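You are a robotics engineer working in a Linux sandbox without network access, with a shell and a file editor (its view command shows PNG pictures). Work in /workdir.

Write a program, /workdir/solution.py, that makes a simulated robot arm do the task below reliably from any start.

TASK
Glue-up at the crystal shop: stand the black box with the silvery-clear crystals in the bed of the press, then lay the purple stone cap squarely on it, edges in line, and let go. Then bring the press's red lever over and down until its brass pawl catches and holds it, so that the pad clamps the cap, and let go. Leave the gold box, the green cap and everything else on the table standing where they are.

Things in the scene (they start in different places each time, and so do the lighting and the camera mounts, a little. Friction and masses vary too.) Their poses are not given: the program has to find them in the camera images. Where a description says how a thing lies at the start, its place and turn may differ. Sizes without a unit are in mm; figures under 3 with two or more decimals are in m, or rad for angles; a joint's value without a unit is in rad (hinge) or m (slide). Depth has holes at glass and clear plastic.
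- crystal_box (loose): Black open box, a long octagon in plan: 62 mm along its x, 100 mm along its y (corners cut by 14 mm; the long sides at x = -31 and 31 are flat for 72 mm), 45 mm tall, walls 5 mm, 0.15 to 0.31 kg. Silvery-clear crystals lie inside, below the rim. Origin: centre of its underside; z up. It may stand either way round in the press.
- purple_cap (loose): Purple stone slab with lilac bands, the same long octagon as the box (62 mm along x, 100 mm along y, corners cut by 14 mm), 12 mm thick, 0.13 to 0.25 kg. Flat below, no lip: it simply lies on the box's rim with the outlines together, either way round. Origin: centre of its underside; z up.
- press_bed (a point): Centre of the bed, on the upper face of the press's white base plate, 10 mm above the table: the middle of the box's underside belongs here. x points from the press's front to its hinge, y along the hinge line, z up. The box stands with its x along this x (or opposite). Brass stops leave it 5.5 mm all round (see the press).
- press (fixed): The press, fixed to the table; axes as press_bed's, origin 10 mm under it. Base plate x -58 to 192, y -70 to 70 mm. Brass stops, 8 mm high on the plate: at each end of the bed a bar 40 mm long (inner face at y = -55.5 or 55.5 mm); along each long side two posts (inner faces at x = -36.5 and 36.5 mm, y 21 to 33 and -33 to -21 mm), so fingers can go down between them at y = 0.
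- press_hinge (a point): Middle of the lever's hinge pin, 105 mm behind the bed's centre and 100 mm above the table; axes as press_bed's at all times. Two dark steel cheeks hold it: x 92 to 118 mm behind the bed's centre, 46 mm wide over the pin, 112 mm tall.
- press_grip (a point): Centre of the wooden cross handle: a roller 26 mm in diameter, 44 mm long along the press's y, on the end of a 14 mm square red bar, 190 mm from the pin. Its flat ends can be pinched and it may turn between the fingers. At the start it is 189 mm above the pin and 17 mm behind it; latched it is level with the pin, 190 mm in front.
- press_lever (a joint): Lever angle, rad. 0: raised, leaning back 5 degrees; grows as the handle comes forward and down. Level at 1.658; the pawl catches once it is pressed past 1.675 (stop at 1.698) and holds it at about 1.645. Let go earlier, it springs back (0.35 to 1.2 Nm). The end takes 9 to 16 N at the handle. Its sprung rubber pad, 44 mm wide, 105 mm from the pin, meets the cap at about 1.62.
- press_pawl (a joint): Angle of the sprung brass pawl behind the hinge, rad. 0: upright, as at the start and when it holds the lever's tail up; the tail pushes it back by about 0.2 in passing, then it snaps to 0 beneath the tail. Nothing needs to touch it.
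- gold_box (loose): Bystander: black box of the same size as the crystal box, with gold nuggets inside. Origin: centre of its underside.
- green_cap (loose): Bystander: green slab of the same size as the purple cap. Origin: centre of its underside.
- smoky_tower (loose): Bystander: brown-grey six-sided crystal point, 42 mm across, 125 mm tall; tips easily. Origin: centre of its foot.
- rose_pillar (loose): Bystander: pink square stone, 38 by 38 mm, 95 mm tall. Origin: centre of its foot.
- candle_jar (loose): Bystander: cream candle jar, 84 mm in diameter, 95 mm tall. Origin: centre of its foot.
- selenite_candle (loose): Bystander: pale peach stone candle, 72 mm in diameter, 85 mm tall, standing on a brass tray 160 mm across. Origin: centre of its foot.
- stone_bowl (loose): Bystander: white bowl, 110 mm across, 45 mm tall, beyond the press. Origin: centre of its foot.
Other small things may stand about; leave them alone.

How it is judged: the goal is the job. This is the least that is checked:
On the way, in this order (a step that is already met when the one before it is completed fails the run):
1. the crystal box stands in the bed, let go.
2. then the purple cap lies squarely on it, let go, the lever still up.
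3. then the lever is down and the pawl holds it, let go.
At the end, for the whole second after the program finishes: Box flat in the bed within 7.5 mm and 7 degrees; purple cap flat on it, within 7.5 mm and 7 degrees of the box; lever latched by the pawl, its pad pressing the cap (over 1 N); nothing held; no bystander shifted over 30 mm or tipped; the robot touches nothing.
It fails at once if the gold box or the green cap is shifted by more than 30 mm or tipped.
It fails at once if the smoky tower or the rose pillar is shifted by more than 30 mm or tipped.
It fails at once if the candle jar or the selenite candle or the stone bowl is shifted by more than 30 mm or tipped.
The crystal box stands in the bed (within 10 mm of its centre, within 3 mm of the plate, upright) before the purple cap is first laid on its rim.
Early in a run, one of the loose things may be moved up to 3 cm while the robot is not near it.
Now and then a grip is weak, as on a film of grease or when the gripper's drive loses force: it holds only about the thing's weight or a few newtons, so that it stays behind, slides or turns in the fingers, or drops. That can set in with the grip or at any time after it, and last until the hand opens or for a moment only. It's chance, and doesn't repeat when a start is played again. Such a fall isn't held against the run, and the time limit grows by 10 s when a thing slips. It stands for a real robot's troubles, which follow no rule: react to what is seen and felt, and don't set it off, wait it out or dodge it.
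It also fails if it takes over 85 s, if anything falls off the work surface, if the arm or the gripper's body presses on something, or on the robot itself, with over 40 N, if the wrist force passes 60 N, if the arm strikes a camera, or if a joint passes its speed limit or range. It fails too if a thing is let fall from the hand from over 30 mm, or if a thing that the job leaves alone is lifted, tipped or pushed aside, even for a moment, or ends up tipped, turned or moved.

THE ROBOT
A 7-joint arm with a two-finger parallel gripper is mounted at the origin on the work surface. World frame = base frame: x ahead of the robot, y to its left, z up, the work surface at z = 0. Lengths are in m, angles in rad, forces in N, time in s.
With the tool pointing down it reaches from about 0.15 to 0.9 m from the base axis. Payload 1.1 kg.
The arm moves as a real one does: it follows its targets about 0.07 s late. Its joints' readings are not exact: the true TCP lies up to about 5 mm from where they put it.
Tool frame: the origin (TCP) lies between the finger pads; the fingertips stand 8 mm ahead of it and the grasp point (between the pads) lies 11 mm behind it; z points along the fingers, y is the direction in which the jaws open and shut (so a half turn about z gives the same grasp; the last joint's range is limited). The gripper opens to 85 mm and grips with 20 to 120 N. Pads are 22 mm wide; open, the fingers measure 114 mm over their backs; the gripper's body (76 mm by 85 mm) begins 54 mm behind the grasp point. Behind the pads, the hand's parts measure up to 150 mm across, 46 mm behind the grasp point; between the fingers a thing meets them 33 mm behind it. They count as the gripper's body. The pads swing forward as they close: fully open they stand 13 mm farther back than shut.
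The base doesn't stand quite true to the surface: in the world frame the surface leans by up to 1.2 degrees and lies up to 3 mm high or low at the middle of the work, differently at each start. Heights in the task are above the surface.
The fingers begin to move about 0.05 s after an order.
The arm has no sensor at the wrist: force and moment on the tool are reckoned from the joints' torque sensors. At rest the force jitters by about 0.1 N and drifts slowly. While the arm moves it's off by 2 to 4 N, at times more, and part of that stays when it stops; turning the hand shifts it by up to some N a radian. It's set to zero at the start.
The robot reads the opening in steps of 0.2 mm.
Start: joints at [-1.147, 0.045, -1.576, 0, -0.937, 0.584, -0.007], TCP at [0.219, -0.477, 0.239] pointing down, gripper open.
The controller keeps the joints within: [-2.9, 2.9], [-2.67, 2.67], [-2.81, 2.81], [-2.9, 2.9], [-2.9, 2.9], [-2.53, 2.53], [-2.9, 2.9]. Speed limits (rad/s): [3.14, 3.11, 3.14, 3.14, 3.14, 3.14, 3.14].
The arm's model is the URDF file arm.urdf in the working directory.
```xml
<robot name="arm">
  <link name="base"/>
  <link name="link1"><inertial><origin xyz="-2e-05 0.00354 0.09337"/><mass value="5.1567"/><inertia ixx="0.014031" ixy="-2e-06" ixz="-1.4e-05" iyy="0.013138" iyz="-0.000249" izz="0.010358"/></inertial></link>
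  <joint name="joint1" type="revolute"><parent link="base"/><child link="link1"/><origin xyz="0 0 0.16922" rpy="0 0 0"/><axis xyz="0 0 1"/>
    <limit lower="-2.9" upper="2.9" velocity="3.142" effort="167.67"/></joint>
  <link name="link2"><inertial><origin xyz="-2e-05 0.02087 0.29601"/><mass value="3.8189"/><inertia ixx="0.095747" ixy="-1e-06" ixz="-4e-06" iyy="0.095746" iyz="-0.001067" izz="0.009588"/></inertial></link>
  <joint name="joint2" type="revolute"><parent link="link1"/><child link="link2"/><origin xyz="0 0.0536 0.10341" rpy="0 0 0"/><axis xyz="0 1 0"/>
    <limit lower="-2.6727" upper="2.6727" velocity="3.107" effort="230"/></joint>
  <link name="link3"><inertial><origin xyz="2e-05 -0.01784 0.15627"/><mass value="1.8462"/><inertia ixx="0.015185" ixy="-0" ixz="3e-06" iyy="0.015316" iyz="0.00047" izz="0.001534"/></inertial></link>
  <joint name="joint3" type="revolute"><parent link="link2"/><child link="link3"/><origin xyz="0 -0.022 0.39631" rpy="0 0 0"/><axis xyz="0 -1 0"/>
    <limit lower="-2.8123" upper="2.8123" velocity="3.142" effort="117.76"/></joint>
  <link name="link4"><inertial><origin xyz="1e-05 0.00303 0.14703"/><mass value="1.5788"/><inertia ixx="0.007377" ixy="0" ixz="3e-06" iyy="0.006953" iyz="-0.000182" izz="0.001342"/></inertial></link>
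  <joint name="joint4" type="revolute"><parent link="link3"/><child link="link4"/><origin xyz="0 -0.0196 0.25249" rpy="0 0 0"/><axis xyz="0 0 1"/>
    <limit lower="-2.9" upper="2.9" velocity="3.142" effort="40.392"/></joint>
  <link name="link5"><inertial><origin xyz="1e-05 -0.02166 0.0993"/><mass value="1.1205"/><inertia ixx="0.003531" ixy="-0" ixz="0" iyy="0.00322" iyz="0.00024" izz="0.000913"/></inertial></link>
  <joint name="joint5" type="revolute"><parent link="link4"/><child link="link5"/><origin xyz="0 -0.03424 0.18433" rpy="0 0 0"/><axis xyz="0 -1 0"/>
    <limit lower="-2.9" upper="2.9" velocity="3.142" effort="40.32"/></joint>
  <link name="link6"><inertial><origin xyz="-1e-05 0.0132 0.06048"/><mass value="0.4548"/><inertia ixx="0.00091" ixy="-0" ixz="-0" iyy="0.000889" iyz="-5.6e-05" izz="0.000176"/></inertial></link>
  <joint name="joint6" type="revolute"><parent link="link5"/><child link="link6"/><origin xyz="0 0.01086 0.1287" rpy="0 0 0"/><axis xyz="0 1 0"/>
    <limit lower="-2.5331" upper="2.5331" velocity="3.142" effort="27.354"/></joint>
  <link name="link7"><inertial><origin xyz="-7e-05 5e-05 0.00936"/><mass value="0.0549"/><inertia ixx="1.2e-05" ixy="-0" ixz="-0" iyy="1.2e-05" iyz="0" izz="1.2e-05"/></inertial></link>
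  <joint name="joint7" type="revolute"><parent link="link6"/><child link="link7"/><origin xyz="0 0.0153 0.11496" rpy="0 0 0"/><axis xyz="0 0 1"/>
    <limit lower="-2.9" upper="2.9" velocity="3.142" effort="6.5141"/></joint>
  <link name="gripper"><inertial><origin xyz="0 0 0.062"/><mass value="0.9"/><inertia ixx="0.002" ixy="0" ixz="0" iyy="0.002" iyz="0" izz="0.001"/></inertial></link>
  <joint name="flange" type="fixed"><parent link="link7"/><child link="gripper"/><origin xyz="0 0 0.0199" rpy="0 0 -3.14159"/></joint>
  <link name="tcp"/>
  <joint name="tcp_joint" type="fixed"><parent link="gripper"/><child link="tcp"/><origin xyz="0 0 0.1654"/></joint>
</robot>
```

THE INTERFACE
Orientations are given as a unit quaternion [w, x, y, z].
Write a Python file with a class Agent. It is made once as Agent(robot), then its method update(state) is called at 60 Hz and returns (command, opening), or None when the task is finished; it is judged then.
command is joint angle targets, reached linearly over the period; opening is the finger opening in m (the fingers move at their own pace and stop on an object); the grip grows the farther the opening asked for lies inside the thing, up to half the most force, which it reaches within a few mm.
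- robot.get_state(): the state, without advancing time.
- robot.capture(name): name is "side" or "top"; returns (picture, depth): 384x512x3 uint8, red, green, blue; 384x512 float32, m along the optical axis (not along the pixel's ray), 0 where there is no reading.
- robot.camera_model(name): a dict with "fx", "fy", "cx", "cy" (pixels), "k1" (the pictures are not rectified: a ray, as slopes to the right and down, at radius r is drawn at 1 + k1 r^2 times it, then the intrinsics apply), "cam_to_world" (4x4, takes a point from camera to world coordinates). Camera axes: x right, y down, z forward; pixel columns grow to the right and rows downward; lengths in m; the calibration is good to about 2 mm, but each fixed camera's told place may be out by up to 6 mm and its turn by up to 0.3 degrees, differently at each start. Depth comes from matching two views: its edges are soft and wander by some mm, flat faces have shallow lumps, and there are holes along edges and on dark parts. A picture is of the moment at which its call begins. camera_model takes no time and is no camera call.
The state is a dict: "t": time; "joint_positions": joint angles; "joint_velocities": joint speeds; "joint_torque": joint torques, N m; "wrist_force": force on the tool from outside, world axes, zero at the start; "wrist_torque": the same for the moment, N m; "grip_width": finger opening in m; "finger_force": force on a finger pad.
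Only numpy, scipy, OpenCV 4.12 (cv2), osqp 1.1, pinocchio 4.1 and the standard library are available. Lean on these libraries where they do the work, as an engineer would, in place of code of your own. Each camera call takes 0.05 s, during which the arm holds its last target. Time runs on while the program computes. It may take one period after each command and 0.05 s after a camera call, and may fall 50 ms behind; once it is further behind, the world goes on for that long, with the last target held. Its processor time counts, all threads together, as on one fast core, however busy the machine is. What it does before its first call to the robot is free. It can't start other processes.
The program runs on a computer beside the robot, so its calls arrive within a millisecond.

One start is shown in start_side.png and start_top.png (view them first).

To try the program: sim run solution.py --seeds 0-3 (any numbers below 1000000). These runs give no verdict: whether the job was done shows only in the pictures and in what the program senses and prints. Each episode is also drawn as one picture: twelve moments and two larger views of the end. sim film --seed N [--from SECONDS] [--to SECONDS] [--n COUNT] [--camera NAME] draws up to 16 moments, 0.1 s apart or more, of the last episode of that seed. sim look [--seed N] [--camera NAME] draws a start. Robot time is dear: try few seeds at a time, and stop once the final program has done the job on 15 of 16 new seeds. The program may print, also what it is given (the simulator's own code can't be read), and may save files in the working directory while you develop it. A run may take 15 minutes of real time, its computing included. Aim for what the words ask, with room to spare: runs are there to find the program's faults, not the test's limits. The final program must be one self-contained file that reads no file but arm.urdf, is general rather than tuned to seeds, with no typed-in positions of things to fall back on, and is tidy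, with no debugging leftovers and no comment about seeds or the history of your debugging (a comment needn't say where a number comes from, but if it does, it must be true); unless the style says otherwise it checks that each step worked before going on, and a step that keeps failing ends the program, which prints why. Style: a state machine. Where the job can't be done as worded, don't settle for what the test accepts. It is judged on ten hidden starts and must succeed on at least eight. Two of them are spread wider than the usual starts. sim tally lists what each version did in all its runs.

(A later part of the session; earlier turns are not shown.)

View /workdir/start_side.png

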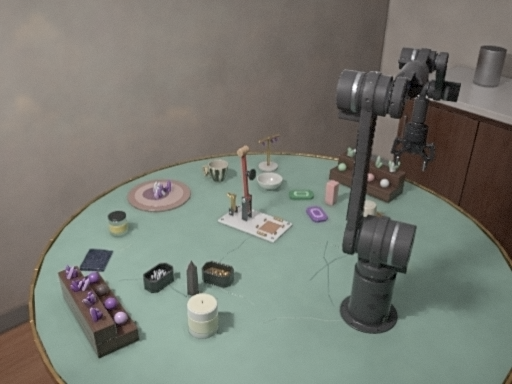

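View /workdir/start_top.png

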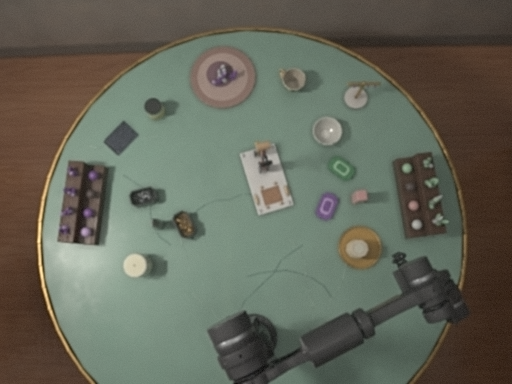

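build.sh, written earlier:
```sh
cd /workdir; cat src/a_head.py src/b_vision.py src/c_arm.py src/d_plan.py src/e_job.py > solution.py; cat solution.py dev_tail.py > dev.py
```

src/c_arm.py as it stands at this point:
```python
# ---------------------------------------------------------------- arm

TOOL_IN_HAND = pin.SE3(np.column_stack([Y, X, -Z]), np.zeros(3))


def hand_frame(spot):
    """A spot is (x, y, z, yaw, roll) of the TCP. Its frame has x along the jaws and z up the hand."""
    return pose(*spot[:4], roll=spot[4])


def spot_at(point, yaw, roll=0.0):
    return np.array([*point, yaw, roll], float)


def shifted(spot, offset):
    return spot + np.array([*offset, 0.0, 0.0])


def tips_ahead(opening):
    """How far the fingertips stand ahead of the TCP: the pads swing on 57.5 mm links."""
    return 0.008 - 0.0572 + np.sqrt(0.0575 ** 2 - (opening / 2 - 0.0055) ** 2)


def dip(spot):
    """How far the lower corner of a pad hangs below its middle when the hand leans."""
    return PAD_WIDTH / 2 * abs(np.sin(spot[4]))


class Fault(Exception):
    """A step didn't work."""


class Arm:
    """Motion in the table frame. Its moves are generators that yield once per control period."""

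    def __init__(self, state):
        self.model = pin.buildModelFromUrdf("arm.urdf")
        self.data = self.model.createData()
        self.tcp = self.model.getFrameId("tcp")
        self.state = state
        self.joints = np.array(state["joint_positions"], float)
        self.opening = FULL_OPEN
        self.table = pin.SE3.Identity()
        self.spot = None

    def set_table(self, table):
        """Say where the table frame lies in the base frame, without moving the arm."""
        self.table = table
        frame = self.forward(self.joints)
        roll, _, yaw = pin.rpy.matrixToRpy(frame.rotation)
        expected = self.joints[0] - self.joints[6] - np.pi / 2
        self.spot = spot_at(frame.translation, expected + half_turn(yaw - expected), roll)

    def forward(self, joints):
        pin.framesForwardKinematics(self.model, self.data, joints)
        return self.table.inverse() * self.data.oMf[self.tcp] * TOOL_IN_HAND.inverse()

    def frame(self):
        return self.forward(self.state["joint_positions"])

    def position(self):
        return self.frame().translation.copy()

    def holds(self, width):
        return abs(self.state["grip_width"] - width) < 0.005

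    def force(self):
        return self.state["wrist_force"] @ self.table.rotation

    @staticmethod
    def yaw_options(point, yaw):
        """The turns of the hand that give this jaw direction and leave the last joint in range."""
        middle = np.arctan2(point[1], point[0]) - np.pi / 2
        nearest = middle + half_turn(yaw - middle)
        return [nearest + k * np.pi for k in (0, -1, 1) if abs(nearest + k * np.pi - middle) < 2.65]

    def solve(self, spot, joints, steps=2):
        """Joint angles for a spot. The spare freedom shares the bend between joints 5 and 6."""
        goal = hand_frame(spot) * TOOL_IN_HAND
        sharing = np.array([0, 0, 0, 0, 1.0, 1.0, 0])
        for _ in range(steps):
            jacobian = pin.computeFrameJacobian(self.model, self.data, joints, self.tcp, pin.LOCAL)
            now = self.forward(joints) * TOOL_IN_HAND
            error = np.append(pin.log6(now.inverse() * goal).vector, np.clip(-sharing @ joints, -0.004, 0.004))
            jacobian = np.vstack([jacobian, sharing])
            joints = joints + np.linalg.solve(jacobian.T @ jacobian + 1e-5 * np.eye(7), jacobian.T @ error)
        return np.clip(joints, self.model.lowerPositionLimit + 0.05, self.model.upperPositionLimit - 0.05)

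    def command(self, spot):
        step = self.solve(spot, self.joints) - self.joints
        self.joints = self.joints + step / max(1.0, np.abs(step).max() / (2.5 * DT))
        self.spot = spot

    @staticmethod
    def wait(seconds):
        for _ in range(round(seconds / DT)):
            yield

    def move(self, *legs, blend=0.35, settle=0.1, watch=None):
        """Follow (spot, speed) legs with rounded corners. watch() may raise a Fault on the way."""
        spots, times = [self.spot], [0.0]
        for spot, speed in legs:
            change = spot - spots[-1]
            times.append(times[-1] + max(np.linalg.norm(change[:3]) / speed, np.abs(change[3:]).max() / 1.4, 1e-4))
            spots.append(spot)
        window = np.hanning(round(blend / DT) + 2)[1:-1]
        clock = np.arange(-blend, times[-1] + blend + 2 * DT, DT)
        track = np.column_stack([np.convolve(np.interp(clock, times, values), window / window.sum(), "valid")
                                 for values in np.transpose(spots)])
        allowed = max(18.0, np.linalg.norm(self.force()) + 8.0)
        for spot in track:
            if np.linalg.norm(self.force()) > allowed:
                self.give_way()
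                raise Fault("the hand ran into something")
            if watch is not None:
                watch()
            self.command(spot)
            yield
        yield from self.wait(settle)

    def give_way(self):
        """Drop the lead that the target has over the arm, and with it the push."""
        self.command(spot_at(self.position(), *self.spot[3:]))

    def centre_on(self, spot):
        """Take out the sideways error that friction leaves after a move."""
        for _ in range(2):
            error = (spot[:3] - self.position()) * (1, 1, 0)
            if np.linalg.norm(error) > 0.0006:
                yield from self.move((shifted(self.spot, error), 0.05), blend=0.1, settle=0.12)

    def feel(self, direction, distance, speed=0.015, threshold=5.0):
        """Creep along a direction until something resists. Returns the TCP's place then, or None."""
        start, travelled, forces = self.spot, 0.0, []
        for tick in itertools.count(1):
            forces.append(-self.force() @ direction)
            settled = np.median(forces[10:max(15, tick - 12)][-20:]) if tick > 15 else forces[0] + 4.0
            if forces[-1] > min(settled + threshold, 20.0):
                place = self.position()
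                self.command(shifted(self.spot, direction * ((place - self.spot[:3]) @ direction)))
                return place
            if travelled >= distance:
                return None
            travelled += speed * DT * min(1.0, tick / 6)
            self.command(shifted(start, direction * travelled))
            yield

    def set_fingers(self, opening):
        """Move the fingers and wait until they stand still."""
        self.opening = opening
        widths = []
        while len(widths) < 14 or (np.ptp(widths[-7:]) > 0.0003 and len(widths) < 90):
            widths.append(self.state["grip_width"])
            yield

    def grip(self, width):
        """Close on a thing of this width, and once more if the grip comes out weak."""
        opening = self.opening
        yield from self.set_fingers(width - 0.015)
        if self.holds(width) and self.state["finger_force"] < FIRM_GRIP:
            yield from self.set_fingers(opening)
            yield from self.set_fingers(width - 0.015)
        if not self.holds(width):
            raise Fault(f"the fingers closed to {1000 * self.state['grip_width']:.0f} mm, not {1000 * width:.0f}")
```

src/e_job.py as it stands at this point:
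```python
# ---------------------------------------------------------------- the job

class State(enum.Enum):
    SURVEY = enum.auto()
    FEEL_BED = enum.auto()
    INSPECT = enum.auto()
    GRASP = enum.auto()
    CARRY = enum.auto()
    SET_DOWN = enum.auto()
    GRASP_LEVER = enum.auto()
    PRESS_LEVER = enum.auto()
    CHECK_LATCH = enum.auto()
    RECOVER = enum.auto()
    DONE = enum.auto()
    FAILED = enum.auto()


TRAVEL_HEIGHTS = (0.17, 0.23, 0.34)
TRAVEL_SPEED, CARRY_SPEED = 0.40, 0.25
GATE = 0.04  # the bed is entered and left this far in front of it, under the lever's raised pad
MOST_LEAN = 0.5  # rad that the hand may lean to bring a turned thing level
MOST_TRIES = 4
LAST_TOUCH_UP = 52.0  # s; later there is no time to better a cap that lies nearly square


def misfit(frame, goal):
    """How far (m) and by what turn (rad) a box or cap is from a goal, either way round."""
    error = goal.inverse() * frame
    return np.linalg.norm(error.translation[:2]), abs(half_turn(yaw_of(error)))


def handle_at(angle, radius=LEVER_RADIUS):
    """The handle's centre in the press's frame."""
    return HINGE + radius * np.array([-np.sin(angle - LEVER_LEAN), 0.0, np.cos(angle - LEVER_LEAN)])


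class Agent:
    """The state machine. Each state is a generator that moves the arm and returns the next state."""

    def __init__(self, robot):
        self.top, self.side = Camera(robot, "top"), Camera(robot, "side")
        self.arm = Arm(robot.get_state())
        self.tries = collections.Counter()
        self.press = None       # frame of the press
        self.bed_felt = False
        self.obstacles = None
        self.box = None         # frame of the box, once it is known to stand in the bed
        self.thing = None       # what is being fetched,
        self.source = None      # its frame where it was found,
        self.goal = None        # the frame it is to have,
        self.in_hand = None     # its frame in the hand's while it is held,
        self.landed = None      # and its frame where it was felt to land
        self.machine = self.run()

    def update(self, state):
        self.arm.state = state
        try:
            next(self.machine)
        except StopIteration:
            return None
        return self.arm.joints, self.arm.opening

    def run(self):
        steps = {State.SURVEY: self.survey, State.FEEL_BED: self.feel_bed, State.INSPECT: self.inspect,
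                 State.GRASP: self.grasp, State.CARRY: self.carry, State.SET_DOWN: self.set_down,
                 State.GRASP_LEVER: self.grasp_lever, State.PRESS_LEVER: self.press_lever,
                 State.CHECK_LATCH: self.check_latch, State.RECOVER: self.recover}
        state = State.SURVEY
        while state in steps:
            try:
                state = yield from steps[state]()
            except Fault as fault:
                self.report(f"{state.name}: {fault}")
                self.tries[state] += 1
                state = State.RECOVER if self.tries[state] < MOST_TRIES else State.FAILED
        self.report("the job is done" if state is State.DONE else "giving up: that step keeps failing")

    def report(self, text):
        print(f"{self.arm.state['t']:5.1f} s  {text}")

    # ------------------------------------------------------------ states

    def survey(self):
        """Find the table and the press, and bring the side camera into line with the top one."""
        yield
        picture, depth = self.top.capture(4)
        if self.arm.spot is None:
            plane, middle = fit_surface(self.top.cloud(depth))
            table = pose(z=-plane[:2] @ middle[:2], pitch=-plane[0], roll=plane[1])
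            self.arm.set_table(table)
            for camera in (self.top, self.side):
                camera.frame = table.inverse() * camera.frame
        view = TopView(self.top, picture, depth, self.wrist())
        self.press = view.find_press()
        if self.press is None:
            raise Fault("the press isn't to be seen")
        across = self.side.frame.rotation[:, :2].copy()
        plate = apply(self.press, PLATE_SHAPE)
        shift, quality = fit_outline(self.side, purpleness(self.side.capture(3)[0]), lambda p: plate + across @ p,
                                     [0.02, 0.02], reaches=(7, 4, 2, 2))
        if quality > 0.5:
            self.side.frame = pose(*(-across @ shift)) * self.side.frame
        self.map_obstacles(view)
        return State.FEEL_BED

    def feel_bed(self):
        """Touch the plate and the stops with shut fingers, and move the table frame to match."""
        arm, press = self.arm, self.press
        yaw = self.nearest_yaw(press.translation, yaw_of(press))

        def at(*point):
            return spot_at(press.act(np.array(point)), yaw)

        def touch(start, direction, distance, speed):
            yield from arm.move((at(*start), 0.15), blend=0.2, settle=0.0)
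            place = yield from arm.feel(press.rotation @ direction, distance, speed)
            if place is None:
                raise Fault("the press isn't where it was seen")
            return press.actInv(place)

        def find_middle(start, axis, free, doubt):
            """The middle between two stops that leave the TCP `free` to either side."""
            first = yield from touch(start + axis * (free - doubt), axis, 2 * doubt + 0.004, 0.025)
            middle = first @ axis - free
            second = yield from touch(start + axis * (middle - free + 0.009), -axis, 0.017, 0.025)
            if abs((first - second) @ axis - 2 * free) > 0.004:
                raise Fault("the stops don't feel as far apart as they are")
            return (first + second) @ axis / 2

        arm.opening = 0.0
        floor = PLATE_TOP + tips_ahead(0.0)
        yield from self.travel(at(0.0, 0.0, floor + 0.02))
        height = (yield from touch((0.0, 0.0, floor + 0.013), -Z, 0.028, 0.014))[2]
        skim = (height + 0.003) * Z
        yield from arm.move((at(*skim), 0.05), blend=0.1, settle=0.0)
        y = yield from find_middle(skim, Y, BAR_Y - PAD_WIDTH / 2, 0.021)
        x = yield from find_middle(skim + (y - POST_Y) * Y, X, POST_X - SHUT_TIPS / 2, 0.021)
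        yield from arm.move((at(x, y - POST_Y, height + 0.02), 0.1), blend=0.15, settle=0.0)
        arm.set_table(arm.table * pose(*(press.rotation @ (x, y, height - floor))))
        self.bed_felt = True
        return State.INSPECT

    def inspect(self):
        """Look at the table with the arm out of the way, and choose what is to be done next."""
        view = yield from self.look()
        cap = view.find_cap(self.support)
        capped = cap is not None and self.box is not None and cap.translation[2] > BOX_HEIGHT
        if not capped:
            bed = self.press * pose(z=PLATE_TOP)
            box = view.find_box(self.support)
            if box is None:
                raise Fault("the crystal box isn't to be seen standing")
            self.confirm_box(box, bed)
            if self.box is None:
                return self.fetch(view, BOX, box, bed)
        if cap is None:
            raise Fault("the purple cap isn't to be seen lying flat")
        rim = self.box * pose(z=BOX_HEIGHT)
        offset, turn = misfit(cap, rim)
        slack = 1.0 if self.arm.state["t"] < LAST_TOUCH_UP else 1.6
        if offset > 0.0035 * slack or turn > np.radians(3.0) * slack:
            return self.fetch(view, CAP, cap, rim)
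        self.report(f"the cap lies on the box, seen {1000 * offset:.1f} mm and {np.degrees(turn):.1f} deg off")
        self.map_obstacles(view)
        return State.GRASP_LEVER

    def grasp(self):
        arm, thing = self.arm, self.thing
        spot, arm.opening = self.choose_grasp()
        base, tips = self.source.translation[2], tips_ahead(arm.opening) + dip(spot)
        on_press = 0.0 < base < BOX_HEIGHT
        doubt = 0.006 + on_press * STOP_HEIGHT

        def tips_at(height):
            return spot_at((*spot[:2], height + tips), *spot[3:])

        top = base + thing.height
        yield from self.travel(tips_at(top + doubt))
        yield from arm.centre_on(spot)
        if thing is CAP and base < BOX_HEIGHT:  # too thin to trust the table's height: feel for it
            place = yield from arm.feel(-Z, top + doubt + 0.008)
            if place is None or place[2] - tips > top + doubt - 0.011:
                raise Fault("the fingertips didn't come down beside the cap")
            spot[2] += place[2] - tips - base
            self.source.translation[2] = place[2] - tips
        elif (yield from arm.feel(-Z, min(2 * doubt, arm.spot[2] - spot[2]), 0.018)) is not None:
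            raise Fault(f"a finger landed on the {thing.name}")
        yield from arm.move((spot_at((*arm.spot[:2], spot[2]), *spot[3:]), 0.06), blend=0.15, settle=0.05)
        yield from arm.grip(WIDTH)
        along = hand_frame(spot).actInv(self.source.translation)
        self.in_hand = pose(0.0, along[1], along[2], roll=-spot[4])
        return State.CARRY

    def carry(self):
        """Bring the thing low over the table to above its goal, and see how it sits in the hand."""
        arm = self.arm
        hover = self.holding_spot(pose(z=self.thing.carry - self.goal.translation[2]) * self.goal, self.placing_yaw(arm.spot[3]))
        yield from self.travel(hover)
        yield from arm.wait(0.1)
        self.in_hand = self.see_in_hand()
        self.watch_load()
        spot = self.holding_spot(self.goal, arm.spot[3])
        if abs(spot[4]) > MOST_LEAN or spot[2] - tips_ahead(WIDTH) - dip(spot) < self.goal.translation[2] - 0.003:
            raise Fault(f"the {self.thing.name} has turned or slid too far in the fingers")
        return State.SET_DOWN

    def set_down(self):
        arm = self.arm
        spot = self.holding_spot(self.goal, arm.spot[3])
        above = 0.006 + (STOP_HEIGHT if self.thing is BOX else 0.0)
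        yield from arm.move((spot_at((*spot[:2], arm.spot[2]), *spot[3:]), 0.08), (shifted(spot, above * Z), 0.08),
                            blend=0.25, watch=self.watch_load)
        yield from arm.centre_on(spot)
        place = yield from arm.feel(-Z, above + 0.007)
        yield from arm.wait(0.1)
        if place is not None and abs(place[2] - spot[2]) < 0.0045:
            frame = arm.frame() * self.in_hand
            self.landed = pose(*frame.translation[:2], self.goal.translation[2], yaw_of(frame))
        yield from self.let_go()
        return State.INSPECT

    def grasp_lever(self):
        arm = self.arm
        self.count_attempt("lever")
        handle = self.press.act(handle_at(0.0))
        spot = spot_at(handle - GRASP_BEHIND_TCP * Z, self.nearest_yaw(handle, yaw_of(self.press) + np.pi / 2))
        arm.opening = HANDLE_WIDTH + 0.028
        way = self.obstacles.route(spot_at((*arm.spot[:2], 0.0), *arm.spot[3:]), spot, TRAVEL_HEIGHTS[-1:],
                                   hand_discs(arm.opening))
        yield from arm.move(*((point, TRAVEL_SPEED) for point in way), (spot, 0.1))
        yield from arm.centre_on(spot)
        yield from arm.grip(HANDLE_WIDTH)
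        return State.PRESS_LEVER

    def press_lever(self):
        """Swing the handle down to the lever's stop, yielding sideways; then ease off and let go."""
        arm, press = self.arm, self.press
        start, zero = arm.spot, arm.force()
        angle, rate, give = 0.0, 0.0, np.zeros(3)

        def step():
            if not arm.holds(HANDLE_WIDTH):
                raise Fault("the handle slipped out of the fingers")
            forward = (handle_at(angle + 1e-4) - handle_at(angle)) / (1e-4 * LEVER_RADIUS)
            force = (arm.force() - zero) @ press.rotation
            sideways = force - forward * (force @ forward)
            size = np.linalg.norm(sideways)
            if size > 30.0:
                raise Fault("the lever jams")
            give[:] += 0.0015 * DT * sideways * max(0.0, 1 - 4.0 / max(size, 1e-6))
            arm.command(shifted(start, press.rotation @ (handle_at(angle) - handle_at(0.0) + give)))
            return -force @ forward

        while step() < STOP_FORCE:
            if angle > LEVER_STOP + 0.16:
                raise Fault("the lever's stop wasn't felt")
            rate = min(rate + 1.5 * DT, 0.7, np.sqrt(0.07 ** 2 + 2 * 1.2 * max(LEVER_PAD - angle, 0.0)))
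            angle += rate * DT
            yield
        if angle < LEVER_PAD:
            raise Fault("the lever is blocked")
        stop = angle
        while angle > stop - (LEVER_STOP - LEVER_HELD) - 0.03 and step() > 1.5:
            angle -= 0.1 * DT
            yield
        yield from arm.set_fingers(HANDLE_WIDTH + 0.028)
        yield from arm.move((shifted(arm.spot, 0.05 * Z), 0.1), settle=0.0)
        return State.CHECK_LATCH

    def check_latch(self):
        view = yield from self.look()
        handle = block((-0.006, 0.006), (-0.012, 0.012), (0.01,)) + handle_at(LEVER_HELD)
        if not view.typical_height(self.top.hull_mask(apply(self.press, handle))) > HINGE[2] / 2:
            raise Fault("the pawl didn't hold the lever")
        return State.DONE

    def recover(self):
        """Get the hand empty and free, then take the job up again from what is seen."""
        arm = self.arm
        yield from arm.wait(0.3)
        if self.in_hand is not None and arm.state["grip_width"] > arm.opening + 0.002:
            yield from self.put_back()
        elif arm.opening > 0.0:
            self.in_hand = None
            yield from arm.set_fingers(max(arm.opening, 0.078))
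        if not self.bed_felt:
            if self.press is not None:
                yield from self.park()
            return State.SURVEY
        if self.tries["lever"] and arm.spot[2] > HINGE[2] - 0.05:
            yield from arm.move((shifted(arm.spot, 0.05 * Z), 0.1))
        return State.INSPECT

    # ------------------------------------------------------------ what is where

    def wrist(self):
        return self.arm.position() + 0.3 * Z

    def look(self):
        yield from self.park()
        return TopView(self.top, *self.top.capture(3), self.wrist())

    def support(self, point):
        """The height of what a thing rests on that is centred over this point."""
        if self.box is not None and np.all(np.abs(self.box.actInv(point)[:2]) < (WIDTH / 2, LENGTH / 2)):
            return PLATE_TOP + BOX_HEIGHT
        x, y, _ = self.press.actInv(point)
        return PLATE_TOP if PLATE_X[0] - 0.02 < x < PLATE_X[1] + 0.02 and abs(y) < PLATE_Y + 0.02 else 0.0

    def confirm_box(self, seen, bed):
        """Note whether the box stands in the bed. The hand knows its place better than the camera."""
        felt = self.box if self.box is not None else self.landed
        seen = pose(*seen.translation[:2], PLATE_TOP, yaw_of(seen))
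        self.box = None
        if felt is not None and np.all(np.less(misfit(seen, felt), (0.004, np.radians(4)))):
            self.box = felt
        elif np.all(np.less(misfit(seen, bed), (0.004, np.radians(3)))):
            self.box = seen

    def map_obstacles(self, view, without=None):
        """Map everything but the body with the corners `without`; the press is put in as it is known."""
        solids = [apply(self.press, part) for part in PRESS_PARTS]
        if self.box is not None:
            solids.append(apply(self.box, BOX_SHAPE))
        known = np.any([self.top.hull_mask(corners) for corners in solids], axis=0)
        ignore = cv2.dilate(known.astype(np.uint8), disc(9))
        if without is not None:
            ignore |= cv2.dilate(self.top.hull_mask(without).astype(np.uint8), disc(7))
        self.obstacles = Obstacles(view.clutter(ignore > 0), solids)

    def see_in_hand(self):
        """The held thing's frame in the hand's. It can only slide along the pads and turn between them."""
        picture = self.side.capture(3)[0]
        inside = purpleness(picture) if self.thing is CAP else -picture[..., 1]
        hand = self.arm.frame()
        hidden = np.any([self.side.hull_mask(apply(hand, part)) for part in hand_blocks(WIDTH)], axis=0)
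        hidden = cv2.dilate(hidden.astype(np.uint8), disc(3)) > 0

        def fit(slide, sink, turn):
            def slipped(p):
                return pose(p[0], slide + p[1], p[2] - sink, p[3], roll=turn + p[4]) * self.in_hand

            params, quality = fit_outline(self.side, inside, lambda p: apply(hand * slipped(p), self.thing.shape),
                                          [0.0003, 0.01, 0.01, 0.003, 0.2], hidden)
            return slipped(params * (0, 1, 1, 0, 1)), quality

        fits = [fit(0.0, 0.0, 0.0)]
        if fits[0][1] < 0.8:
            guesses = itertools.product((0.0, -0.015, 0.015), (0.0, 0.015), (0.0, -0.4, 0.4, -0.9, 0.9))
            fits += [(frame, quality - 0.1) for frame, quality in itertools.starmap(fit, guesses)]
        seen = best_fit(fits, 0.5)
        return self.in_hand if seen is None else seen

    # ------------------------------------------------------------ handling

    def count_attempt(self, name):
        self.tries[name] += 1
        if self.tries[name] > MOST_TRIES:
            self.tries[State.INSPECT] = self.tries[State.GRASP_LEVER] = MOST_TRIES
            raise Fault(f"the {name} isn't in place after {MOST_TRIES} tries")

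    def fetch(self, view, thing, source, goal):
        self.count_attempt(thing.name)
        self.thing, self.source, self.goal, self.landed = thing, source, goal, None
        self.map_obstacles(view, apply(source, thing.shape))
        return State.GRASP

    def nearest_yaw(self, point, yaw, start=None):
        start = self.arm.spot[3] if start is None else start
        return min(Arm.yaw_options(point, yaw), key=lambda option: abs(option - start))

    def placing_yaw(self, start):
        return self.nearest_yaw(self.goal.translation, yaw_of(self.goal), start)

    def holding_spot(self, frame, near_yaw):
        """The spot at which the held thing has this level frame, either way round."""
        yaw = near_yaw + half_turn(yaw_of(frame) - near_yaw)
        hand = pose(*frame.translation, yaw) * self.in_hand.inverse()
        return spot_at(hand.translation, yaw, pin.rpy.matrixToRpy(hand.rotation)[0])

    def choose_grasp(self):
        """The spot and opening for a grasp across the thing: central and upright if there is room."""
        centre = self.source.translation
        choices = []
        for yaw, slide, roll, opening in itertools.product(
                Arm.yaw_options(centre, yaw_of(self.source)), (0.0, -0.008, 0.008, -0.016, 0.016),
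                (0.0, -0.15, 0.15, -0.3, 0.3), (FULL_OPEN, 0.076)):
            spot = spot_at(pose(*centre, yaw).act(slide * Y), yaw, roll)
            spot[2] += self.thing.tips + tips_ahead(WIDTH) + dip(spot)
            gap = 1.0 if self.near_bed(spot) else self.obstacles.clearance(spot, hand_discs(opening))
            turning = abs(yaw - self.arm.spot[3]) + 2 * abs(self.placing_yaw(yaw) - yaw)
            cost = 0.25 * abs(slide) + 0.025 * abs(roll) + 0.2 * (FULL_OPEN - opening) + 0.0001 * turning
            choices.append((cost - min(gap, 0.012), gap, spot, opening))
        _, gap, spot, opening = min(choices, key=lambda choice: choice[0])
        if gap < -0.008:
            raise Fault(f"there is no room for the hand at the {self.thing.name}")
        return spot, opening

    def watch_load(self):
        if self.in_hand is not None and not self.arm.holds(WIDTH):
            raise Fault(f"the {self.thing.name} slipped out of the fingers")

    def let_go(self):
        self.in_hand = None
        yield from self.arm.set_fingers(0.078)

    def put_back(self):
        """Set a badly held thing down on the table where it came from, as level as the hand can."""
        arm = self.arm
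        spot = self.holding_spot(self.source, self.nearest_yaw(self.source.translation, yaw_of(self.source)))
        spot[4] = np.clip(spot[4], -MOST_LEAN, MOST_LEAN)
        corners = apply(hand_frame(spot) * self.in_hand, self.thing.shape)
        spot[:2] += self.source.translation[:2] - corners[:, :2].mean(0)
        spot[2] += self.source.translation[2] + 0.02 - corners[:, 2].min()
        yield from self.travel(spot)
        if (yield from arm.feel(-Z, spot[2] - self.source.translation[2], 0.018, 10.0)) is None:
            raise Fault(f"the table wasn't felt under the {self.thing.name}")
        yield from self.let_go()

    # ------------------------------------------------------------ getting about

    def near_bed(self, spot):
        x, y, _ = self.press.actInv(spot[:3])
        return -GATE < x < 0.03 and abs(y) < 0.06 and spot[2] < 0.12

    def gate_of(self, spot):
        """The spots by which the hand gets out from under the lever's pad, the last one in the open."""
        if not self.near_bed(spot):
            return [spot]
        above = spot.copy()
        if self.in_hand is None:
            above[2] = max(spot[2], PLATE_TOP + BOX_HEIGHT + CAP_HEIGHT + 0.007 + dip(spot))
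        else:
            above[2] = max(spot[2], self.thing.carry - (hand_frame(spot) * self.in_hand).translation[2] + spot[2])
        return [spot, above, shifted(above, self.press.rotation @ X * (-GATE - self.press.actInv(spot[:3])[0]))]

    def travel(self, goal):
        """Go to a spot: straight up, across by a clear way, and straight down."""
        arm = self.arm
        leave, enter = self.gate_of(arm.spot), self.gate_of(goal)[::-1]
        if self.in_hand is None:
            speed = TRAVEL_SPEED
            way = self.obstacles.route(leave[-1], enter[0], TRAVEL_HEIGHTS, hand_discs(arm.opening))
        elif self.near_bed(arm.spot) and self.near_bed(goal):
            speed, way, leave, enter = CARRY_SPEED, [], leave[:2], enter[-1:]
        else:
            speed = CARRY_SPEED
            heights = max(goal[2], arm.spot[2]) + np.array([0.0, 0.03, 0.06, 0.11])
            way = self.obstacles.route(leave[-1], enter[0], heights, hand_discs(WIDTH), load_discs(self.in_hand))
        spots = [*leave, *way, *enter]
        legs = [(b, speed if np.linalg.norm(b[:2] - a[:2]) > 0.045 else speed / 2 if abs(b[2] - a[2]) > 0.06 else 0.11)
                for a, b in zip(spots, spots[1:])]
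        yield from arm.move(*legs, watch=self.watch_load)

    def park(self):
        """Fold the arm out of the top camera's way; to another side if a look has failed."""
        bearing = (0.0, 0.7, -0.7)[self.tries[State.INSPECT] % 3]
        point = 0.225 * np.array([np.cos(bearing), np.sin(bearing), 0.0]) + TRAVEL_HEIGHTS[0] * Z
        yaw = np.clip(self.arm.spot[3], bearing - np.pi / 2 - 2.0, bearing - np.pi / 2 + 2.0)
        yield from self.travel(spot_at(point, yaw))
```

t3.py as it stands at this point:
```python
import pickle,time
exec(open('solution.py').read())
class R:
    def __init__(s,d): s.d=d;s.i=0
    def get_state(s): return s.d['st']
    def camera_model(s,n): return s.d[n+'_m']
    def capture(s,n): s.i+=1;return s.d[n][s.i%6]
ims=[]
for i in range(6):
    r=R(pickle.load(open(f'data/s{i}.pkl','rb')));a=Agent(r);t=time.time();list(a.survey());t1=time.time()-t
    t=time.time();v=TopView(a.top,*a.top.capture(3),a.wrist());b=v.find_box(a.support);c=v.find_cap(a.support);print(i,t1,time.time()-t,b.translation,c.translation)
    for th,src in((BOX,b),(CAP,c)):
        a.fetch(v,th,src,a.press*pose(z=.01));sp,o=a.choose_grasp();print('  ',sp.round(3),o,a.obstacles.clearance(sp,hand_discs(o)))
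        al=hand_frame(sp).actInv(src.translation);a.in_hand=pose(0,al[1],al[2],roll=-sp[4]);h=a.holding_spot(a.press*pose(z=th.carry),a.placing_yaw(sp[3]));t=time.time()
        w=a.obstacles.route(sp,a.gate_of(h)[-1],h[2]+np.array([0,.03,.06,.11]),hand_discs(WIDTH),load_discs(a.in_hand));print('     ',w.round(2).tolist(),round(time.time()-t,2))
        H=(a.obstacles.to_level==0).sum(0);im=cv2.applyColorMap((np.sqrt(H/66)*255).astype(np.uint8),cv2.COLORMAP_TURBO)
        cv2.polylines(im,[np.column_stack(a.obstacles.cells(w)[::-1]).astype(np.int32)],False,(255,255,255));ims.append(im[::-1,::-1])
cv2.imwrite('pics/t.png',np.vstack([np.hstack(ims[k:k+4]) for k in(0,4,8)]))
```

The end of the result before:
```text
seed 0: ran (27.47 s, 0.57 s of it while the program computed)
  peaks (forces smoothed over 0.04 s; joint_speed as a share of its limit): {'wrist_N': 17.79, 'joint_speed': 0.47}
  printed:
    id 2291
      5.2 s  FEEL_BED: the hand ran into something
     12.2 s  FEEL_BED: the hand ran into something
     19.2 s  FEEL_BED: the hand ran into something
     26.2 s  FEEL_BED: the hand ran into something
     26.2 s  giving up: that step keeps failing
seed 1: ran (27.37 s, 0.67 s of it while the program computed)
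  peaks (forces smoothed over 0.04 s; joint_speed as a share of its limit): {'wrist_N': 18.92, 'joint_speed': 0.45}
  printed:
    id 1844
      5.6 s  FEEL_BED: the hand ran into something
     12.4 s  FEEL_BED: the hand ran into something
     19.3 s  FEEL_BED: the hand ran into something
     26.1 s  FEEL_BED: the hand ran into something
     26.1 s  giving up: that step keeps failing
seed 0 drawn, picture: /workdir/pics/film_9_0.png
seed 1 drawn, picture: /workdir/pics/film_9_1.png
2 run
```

```bash
cd /workdir; cat > lg.py <<'E'
import pickle,numpy as np,sys
np.set_printoptions(suppress=True,linewidth=200,precision=1)
L=pickle.load(open(f'/workdir/data/r{sys.argv[1]}.pkl','rb'))['log']
a,b,st=float(sys.argv[2]),float(sys.argv[3]),int(sys.argv[4])
for r in [r for r in L if a<=r[0]<=b][::st]: print('%.2f'%r[0],r[1],r[2][:3]*1e3,(r[3]-r[2][:3])*1e3,r[4],'%.1f %.0f'%(r[5]*1e3,r[6]))
E
python3 lg.py 2291 4.9 5.6 1
```

```text
4.91 feel_bed [555.3 -42.4  23. ] [ 0.  -0.1  1.1] [ 1.2 -1.1 -1.3] 0.0 0
4.92 feel_bed [555.3 -42.4  22.8] [ 0.  -0.   1.1] [ 1.3 -0.8 -1.3] 0.0 0
4.94 feel_bed [555.3 -42.4  22.5] [ 0.  -0.   1.1] [ 1.1 -0.7 -1.4] 0.0 0
4.96 feel_bed [555.3 -42.4  22.3] [ 0.  -0.   1.1] [ 1.  -0.8 -1.5] 0.0 0
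4.97 feel_bed [555.3 -42.4  22.1] [0.  0.  1.1] [ 0.9 -0.9 -1.6] 0.0 0
4.99 feel_bed [555.3 -42.4  21.8] [0.  0.  1.1] [ 1.  -1.  -1.4] 0.0 0
5.01 feel_bed [555.3 -42.4  21.6] [0.  0.  1.1] [ 0.8 -1.  -1.5] 0.0 0
5.03 feel_bed [555.3 -42.4  21.4] [0.  0.  1.1] [ 0.8 -1.  -1.3] 0.0 0
5.04 feel_bed [555.3 -42.4  21.1] [0.  0.  1.1] [ 1.1 -1.1 -1.1] 0.0 0
5.06 feel_bed [555.3 -42.4  20.9] [0.  0.  1.1] [ 1.3 -1.1 -1.2] 0.0 0
5.08 feel_bed [555.3 -42.4  20.7] [0.  0.  1.1] [ 1.2 -1.3 -1. ] 0.0 0
5.09 feel_bed [555.3 -42.4  20.4] [0.  0.  1.1] [ 1.1 -1.1 -1.1] 0.0 0
5.11 feel_bed [555.3 -42.4  20.2] [0.  0.  1.1] [ 0.8 -1.1 -1.1] 0.0 0
5.12 feel_bed [555.3 -42.4  20. ] [0.  0.  1.1] [ 0.9 -1.2 -1.1] 0.0 0
5.14 feel_bed [555.3 -42.4  19.7] [0.  0.  1.1] [ 1.  -1.4 -1.3] 0.0 0
5.16 feel_bed [555.3 -42.4  19.5] [ 0.  -0.   1.1] [ 0.6 -1.4 -1. ] 0.0 0
5.17 feel_bed [555.3 -42.4  19.3] [ 0.  -0.   1.1] [ 0.5 -1.5 -0.6] 0.0 0
5.19 feel_bed [555.3 -42.4  19. ] [-0.  -0.   1.1] [ 0.5 -1.8 -0.4] 0.0 0
5.21 feel_bed [555.3 -42.4  20. ] [ 0. -0.  0.] [-2.5 -1.   9.4] 0.0 5
5.22 recover [555.4 -42.4  20. ] [0. 0. 0.] [-3.1 -1.5 20. ] 0.0 11
5.24 recover [555.4 -42.4  20. ] [-0.  0. -0.] [-3.2 -1.7 18.4] 0.0 10
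5.26 recover [555.4 -42.4  20. ] [-0.  0.  0.] [-3.3 -1.5 17. ] 0.0 9
5.28 recover [555.4 -42.4  20. ] [-0.  0.  0.] [-3.3 -1.5 15.4] 0.0 8
5.29 recover [555.4 -42.4  20. ] [-0.  0.  0.] [-3.3 -1.4 16.3] 0.0 8
5.31 recover [555.4 -42.4  20. ] [-0.  0.  0.] [-3.1 -1.5 17.2] 0.0 9
5.33 recover [555.4 -42.4  20. ] [-0.  0.  0.] [-3.1 -1.5 17.3] 0.0 9
5.34 recover [555.4 -42.4  20. ] [-0.  0.  0.] [-3.2 -1.5 17. ] 0.0 9
5.36 recover [555.4 -42.4  20. ] [-0.  0.  0.] [-3.2 -1.4 16.6] 0.0 9
5.38 recover [555.4 -42.4  20. ] [-0.  0.  0.] [-3.2 -1.3 16.6] 0.0 9
5.39 recover [555.4 -42.4  20. ] [-0.  0.  0.] [-3.2 -1.4 16.9] 0.0 9
5.41 recover [555.4 -42.4  20. ] [-0.  0.  0.] [-3.2 -1.4 17. ] 0.0 9
5.42 recover [555.4 -42.4  20. ] [-0.  0.  0.] [-3.2 -1.5 16.9] 0.0 9
5.44 recover [555.4 -42.4  20. ] [-0.  0.  0.] [-3.3 -1.4 16.9] 0.0 9
5.46 recover [555.4 -42.4  20. ] [-0.  0.  0.] [-3.2 -1.5 16.8] 0.0 9
5.47 recover [555.4 -42.4  20. ] [-0.  0.  0.] [-3.2 -1.4 16.8] 0.0 9
5.49 recover [555.4 -42.4  20. ] [-0.  0.  0.] [-3.1 -1.5 16.9] 0.0 9
5.51 recover [555.4 -42.4  20. ] [-0.  0.  0.] [-3.2 -1.4 16.9] 0.0 9
5.53 recover [555.4 -42.4  20. ] [-0.  0.  0.] [-3.2 -1.5 16.8] 0.0 9
5.54 recover [555.4 -42.4  20. ] [-0.  0.  0.] [-3.2 -1.5 16.8] 0.0 9
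5.56 recover [555.4 -42.4  20. ] [-0.  0.  0.] [-3.1 -1.5 16.8] 0.0 9
5.58 recover [555.4 -42.4  20. ] [-0.  0. -0.] [-3.1 -1.4 16.8] 0.0 9
5.59 recover [555.4 -42.4  20.1] [-0.   0.  -0.1] [-3.3 -1.4 16.8] 0.0 9
```

```bash
cd /workdir; python3 - <<'E'
s=open('src/c_arm.py').read()
s=s.replace('''((place - self.spot[:3]) @ direction)))
''','''((place - self.spot[:3]) @ direction - 0.0005)))
                yield from self.wait(0.1)
''')
open('src/c_arm.py','w').write(s)
s=open('src/e_job.py').read()
s=s.replace("above + 0.007)\n        yield from arm.wait(0.1)\n","above + 0.007)\n")
open('src/e_job.py','w').write(s)
E
sh build.sh; sim run dev.py --seeds 0
```

```text
seed 0: ran (61.4 s, 0.88 s of it while the program computed)
  peaks (forces smoothed over 0.04 s; joint_speed as a share of its limit): {'wrist_N': 21.52, 'joint_speed': 0.48}
  printed:
    id 2291
      10.9 felt table ([-8.3, -4.6, 1.3], [0.7, -0.0, 0.0]) press ([555.3, -42.3, 0.0], [0.0, 0.0, -0.0])
      grasp slide 0 roll 0.00 open 85 gap 90
      17.7 grasped ([509.5, 162.1, 0.0], [0.0, -0.0, 159.4]) 0.061005 70
      in hand ([0.0, 0.0, -20.3], [0.0, -0.0, 0.0]) -> ([0.0, 2.7, -20.0], [2.3, -0.0, 0.0]) q 0.64 0.64
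      22.2 landed ([0.2, -0.1, 10.0], [0.0, -0.0, 180.0])
      box seen ([2.0, 3.8, 0.0], [0.0, 0.0, -178.9])
      grasp slide 0 roll 0.00 open 85 gap -4
      30.1 grasped ([557.3, -38.5, 10.0], [0.0, 0.0, -178.9]) 0.061005 70
      in hand ([0.0, 0.0, -20.3], [0.0, -0.0, 0.0]) -> ([0.0, 4.0, -22.1], [1.5, -0.0, 0.0]) q 0.76 0.76
      34.0 landed ([2.3, 0.7, 10.0], [0.0, -0.0, 180.0])
      box seen ([0.8, 5.6, 0.0], [0.0, -0.0, 178.9])
      grasp slide 0 roll 0.00 open 85 gap -1
      42.0 grasped ([556.1, -36.7, 10.0], [0.0, -0.0, 178.8]) 0.061005 69
      in hand ([0.0, 0.0, -20.3], [0.0, -0.0, 0.0]) -> ([0.0, 3.7, -23.5], [-0.9, -0.0, 0.0]) q 0.70 0.70
      45.5 landed ([0.2, -0.1, 10.0], [0.0, 0.0, -180.0])
      box seen ([2.6, 3.6, 0.0], [0.0, -0.0, 179.9])
      grasp slide 0 roll 0.00 open 85 gap -4
      53.3 grasped ([557.9, -38.8, 10.0], [0.0, -0.0, 179.8]) 0.061005 70
      in hand ([0.0, 0.0, -20.3], [0.0, -0.0, 0.0]) -> ([0.0, 4.7, -22.5], [0.5, -0.0, 0.0]) q 0.82 0.82
      57.3 landed ([2.7, -0.3, 10.0], [0.0, -0.0, 180.0])
      box seen ([0.9, 4.0, 0.0], [0.0, -0.0, 179.9])
     59.8 s  INSPECT: the crystal box isn't in place after 4 tries
     59.8 s  giving up: that step keeps failing
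seed 0 drawn, picture: /workdir/pics/film_10_0.png
1 run
```

```bash
cd /workdir; cat > ov.py <<'E'
import pickle,sys
exec(open('solution.py').read())
class R:
    def __init__(s,d): s.d=d
    def camera_model(s,n): return s.d['models'][n]
def crop(c,pic,shapes,h=26,k=8):
    u,v=np.round(c.project(shapes[0]).mean(0)).astype(int)
    im=cv2.resize((255*(pic[v-h:v+h,u-h:u+h]/255)**.7).astype(np.uint8),None,fx=k,fy=k,interpolation=cv2.INTER_CUBIC)[...,::-1].copy()
    for pts,col in zip(shapes,[(0,0,255),(0,255,255)]+[(255,100,0)]*9):
        cv2.polylines(im,[cv2.convexHull(np.round((c.project(pts)-[u-h,v-h]+.5)*k-.5).astype(np.int32))],True,col,1)
    return im
def shots(d,t,n):
    L=[c for c in d['caps'] if abs(c[0]-t)<.01 and c[1]==n];D=np.array([c[3] for c in L]);k=(D>0).sum(0)
    return np.mean([c[2] for c in L],0,dtype=np.float32),D.sum(0)/np.where(k>0,k,np.nan)
S=pin.SE3
if __name__=='__main__':
  ims=[]
  for id in sys.argv[1:]:
    d=pickle.load(open(f'data/r{id}.pkl','rb'));top,side=Camera(R(d),'top'),Camera(R(d),'side')
    for e in d['ev']:
        if e[0]=='hand':
            side.frame=S(e[3]);H=S(e[4]);sh=BOX_SHAPE if 'box' in e[2] else CAP_SHAPE
            ims.append(crop(side,shots(d,e[1],'side')[0],[apply(H*S(e[6]),sh),apply(H*S(e[5]),sh)]+[apply(H,b) for b in hand_blocks(WIDTH)]))
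        elif e is not [x for x in d['ev'] if x[0]=='look'][0]:
            top.frame=S(e[2]);P=S(e[4]);v=TopView(top,*shots(d,e[1],'top'),e[3]);a=Agent.__new__(Agent);a.press=P;a.box=None if e[5] is None else S(e[5])
            b=v.find_box(a.support);c=v.find_cap(a.support);sh=[apply(P*pose(z=.01),BOX_SHAPE)]*2
            if c is not None and c.translation[2]>.04: sh=[apply(c,CAP_SHAPE),apply(a.box*pose(z=.045),CAP_SHAPE)]
            elif b is not None: sh[0]=apply(b,BOX_SHAPE)
            ims.append(crop(top,v.picture,sh+[apply(P,PLATE_SHAPE)]))
  while len(ims)%5: ims.append(0*ims[0])
  cv2.imwrite('pics/t.png',np.vstack([np.hstack(ims[k:k+5]) for k in range(0,len(ims),5)]))
E
python3 ov.py 2291
```

View /workdir/pics/t.png

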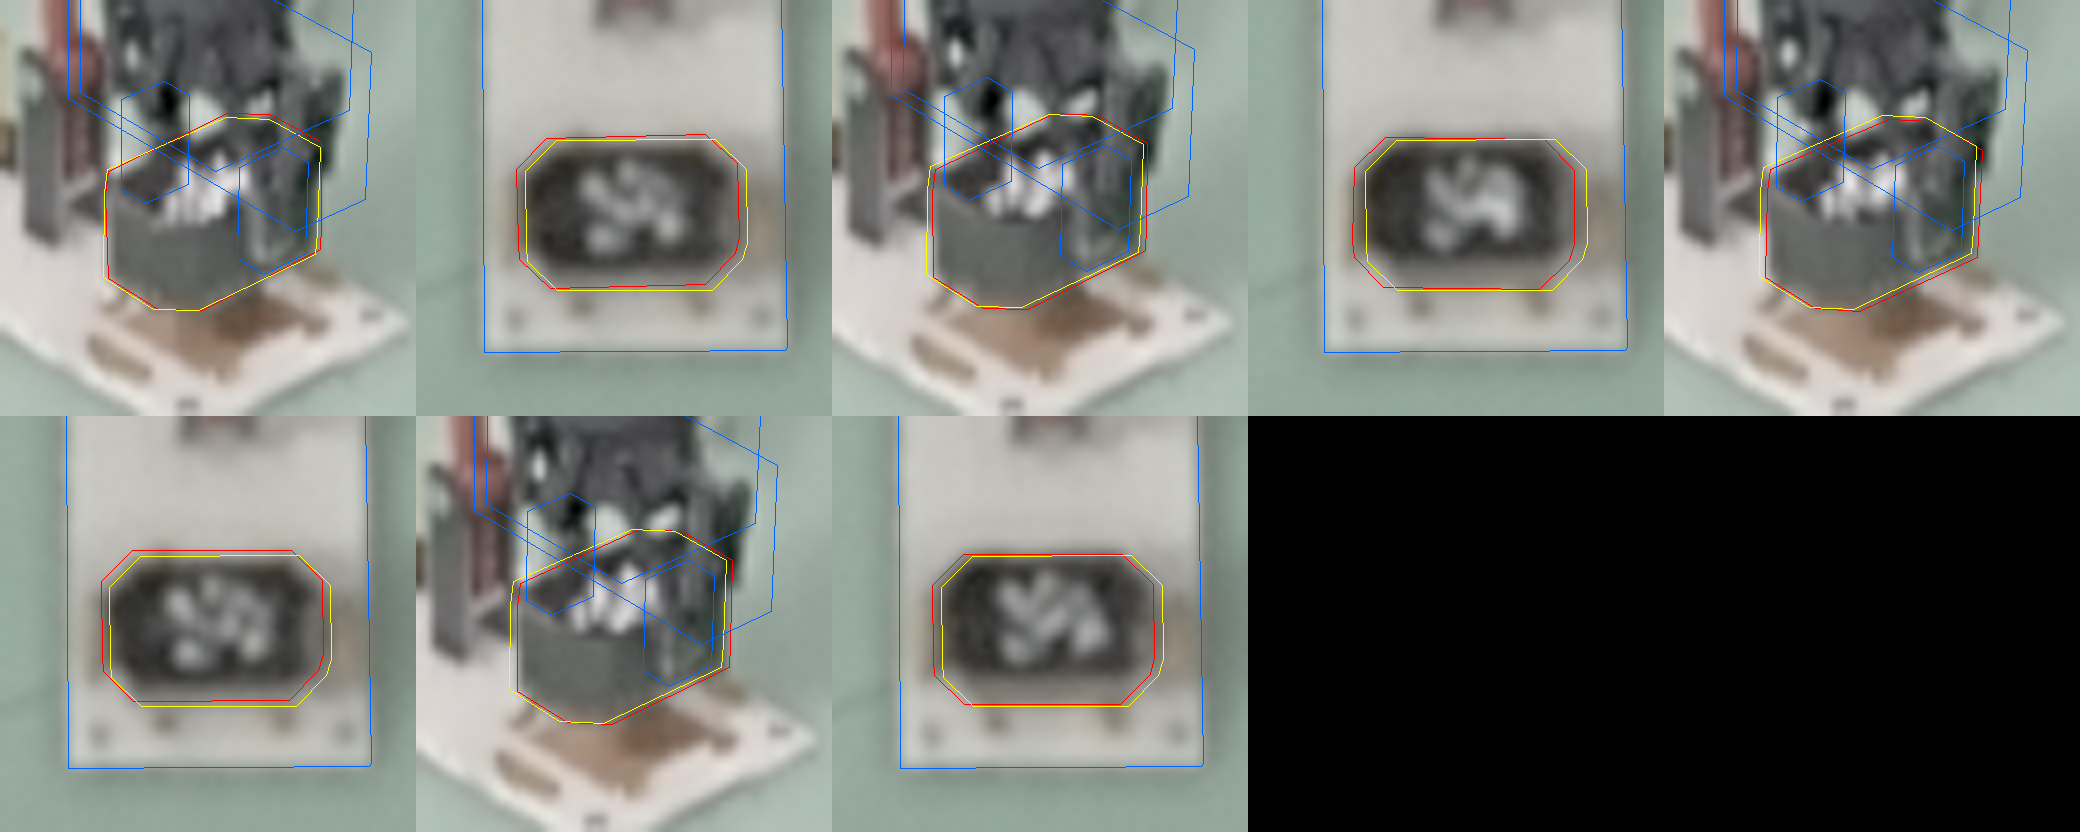

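```bash
cd /workdir; cat > t4.py <<'E'
exec(open('ov.py').read().split("if __name__")[0].replace("exec(open('solution.py').read())","exec(open('solution.py').read().replace('np.append(spread, 0.3)','np.append(spread, 3)').replace('return params[:-1], np.mean','globals().update(SW=params[-1]);return params[:-1], np.mean'))"))
d=pickle.load(open(f'data/r2291.pkl','rb'));top,side=Camera(R(d),'top'),Camera(R(d),'side')
def show(n,G,F,q): print('  ',n,((G.inverse()*F).translation*1e3).round(1),np.degrees(half_turn(yaw_of(G.inverse()*F))).round(1),'q',round(q,2),'swell',round(SW,2))
for e in d['ev']:
    if e[0]!='look': continue
    top.frame=S(e[2]);side.frame=S(e[6]);P=S(e[4]);v=TopView(top,*shots(d,e[1],'top'),e[3]);pic=v.picture
    a=Agent.__new__(Agent);a.press=P;a.box=None;b=v.find_box(a.support);c=v.find_cap(a.support);print(e[1])
    if b.translation[2]==0:
        sp=shots(d,0.0167,'side')[0]
        for g in(1,2.2):
            show(('plate',g),P,*fit_standing(top,pic[...,0]**g,PLATE_SHAPE,P))
            show(('plate side',g),P,*fit_standing(side,sp[...,0]**g,PLATE_SHAPE,P))
            show(('cap',g),c,*fit_standing(top,-pic[...,1]**g,CAP_SHAPE,c))
        show('cap tint',c,*fit_standing(top,v.tint,CAP_SHAPE,c))
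    else: b=P*pose(z=.01)
    for g in(.01,1,2.2):
        show(('box',g),b,*fit_standing(top,-(pic[...,1]+5)**g,BOX_SHAPE,b))
        show(('rim',g),b,*fit_standing(top,-(pic[...,1]+5)**g,BOX_SHAPE[8:],b))
    u,w=top.project(b.act(.045*Z)).round().astype(int);print(pic[w,u-22:u+23,1].astype(int));print(pic[w-15:w+16,u,1].astype(int))
E
python3 t4.py
```

```text
13.3333
   ('plate', 1) [0.4 0.1 0. ] 0.0 q 0.91 swell -0.1
   ('plate side', 1) [ 1.2 -1.4  0. ] 0.8 q 0.82 swell -0.66
   ('cap', 1) [-1.3  1.   0. ] 0.3 q 0.94 swell 0.75
   ('plate', 2.2) [0.5 0.2 0. ] 0.0 q 0.9 swell -0.28
   ('plate side', 2.2) [ 1.6 -1.5  0. ] 0.9 q 0.79 swell -0.76
   ('cap', 2.2) [-0.8  1.   0. ] 2.4 q 0.95 swell 1.19
   cap tint [ 0. -0.  0.] 0.0 q 1.0 swell -0.16
   ('box', 0.01) [0.1 0.3 0. ] -0.0 q 0.67 swell -1.62
   ('rim', 0.01) [1.7 0.9 0. ] -2.1 q 0.8 swell -1.42
   ('box', 1) [ 0.1 -0.1  0. ] -0.3 q 0.78 swell -1.16
   ('rim', 1) [1.6 0.3 0. ] -1.9 q 0.81 swell -0.94
   ('box', 2.2) [0.2 1.2 0. ] 0.3 q 0.78 swell -0.32
   ('rim', 2.2) [1.5 1.8 0. ] -0.3 q 0.75 swell -0.05
[148 149 146 144 141 140 136 126  94  56  33  23  24  35  41  40  32  47
  51  40  62  93  94  87  97 101  88  80  74  62  49  40  28  33  52  69
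  75  80  86  90  88  95  94  97  94]
[146 142 137 134 131 121 101  74  57  43  42  69  90  95  90  94  96  81
  59  40  37  33  39  65  98 114 122 128 134 138 139]
24.6417
   ('box', 0.01) [3.5 4.3 0. ] -2.3 q 0.78 swell -1.69
   ('rim', 0.01) [-0.4  2.8  0. ] 0.3 q 0.9 swell -1.04
   ('box', 1) [2.7 3.4 0. ] 0.8 q 0.86 swell -1.08
   ('rim', 1) [-0.4  3.4  0. ] 1.0 q 0.88 swell -0.38
   ('box', 2.2) [0.9 4.5 0. ] -0.7 q 0.78 swell -0.08
   ('rim', 2.2) [-2.1  3.5  0. ] 0.3 q 0.82 swell 0.6
[130 125 125 136 148 143 124  96  58  32  27  31  35  32  34  44  62  87
 106 106 113 105 104 123 111  88  87  80  57  40  33  40  46  61  71  77
  87  95  91  97  96  92  88  90  97]
[175 173 172 170 166 166 157 123  71  53  74  97  98  81  84 104 115  97
  62  39  37  33  37  56  87 108 127 145 153 158 165]
36.5167
   ('box', 0.01) [5.2 6.8 0. ] -3.1 q 0.57 swell -1.62
   ('rim', 0.01) [2.6 3.3 0. ] 0.7 q 0.86 swell -1.23
   ('box', 1) [0.8 5.7 0. ] -1.2 q 0.67 swell -0.12
   ('rim', 1) [3.1 4.5 0. ] 0.5 q 0.82 swell -0.67
   ('box', 2.2) [1.5 6.2 0. ] -0.4 q 0.74 swell 0.33
   ('rim', 2.2) [-1.4  4.8  0. ] 0.6 q 0.73 swell 0.97
[131 126 127 144 161 151 125  86  50  32  23  27  31  31  29  32  54  75
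  99 110 120 122 138 158 166 167 151 107  63  35  33  35  48  70  74  81
  91  92  90  94  99  90  88  91  97]
[172 170 167 164 165 159 135  98  56  53  72  81  73  81 109 138 133  94
  49  29  28  38  56  78  91 101 127 147 154 160 168]
47.9333
   ('box', 0.01) [3.7 4.6 0. ] -2.2 q 0.78 swell -1.72
   ('rim', 0.01) [-0.3  2.2  0. ] 0.5 q 0.87 swell -1.03
   ('box', 1) [3.2 2.9 0. ] -0.0 q 0.83 swell -1.15
   ('rim', 1) [-0.1  2.5  0. ] 0.3 q 0.86 swell -0.36
   ('box', 2.2) [1.3 3.6 0. ] -0.3 q 0.68 swell -0.15
   ('rim', 2.2) [-1.8  4.7  0. ] 1.4 q 0.79 swell 0.6
[133 125 126 137 148 138 120  95  61  36  28  29  31  40  44  50  69  96
 110  95  86  78  88 113 104  77  84  95  79  49  29  29  45  64  73  71
  81  93  91  92  92  89  88  93  97]
[173 174 172 169 167 166 156 121  70  57  77  93  90  77  74  88 102  89
  64  44  39  33  36  57  87 110 131 147 152 157 165]
59.8417
   ('box', 0.01) [6.  3.1 0. ] 0.8 q 0.65 swell -1.78
   ('rim', 0.01) [2.7 2.3 0. ] 1.4 q 0.9 swell -1.19
   ('box', 1) [1.1 4.2 0. ] 0.4 q 0.73 swell -0.17
   ('rim', 1) [3.2 4.4 0. ] 0.7 q 0.81 swell -0.6
   ('box', 2.2) [1.6 5.3 0. ] -0.5 q 0.75 swell 0.33
   ('rim', 2.2) [-1.6  3.8  0. ] 0.3 q 0.76 swell 1.08
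[130 125 124 137 147 141 123  94  61  44  37  29  34  29  32  31  48  67
  90  99 103 117 131 125 100  96 109 113  90  48  29  37  44  53  64  77
  85  94  92  96  95  90  86  93  97]
[172 172 167 164 163 159 130  86  54  67  93  97  88  85 109 131 119  84
  47  38  32  35  59  79  86 101 125 145 151 160 168]
```

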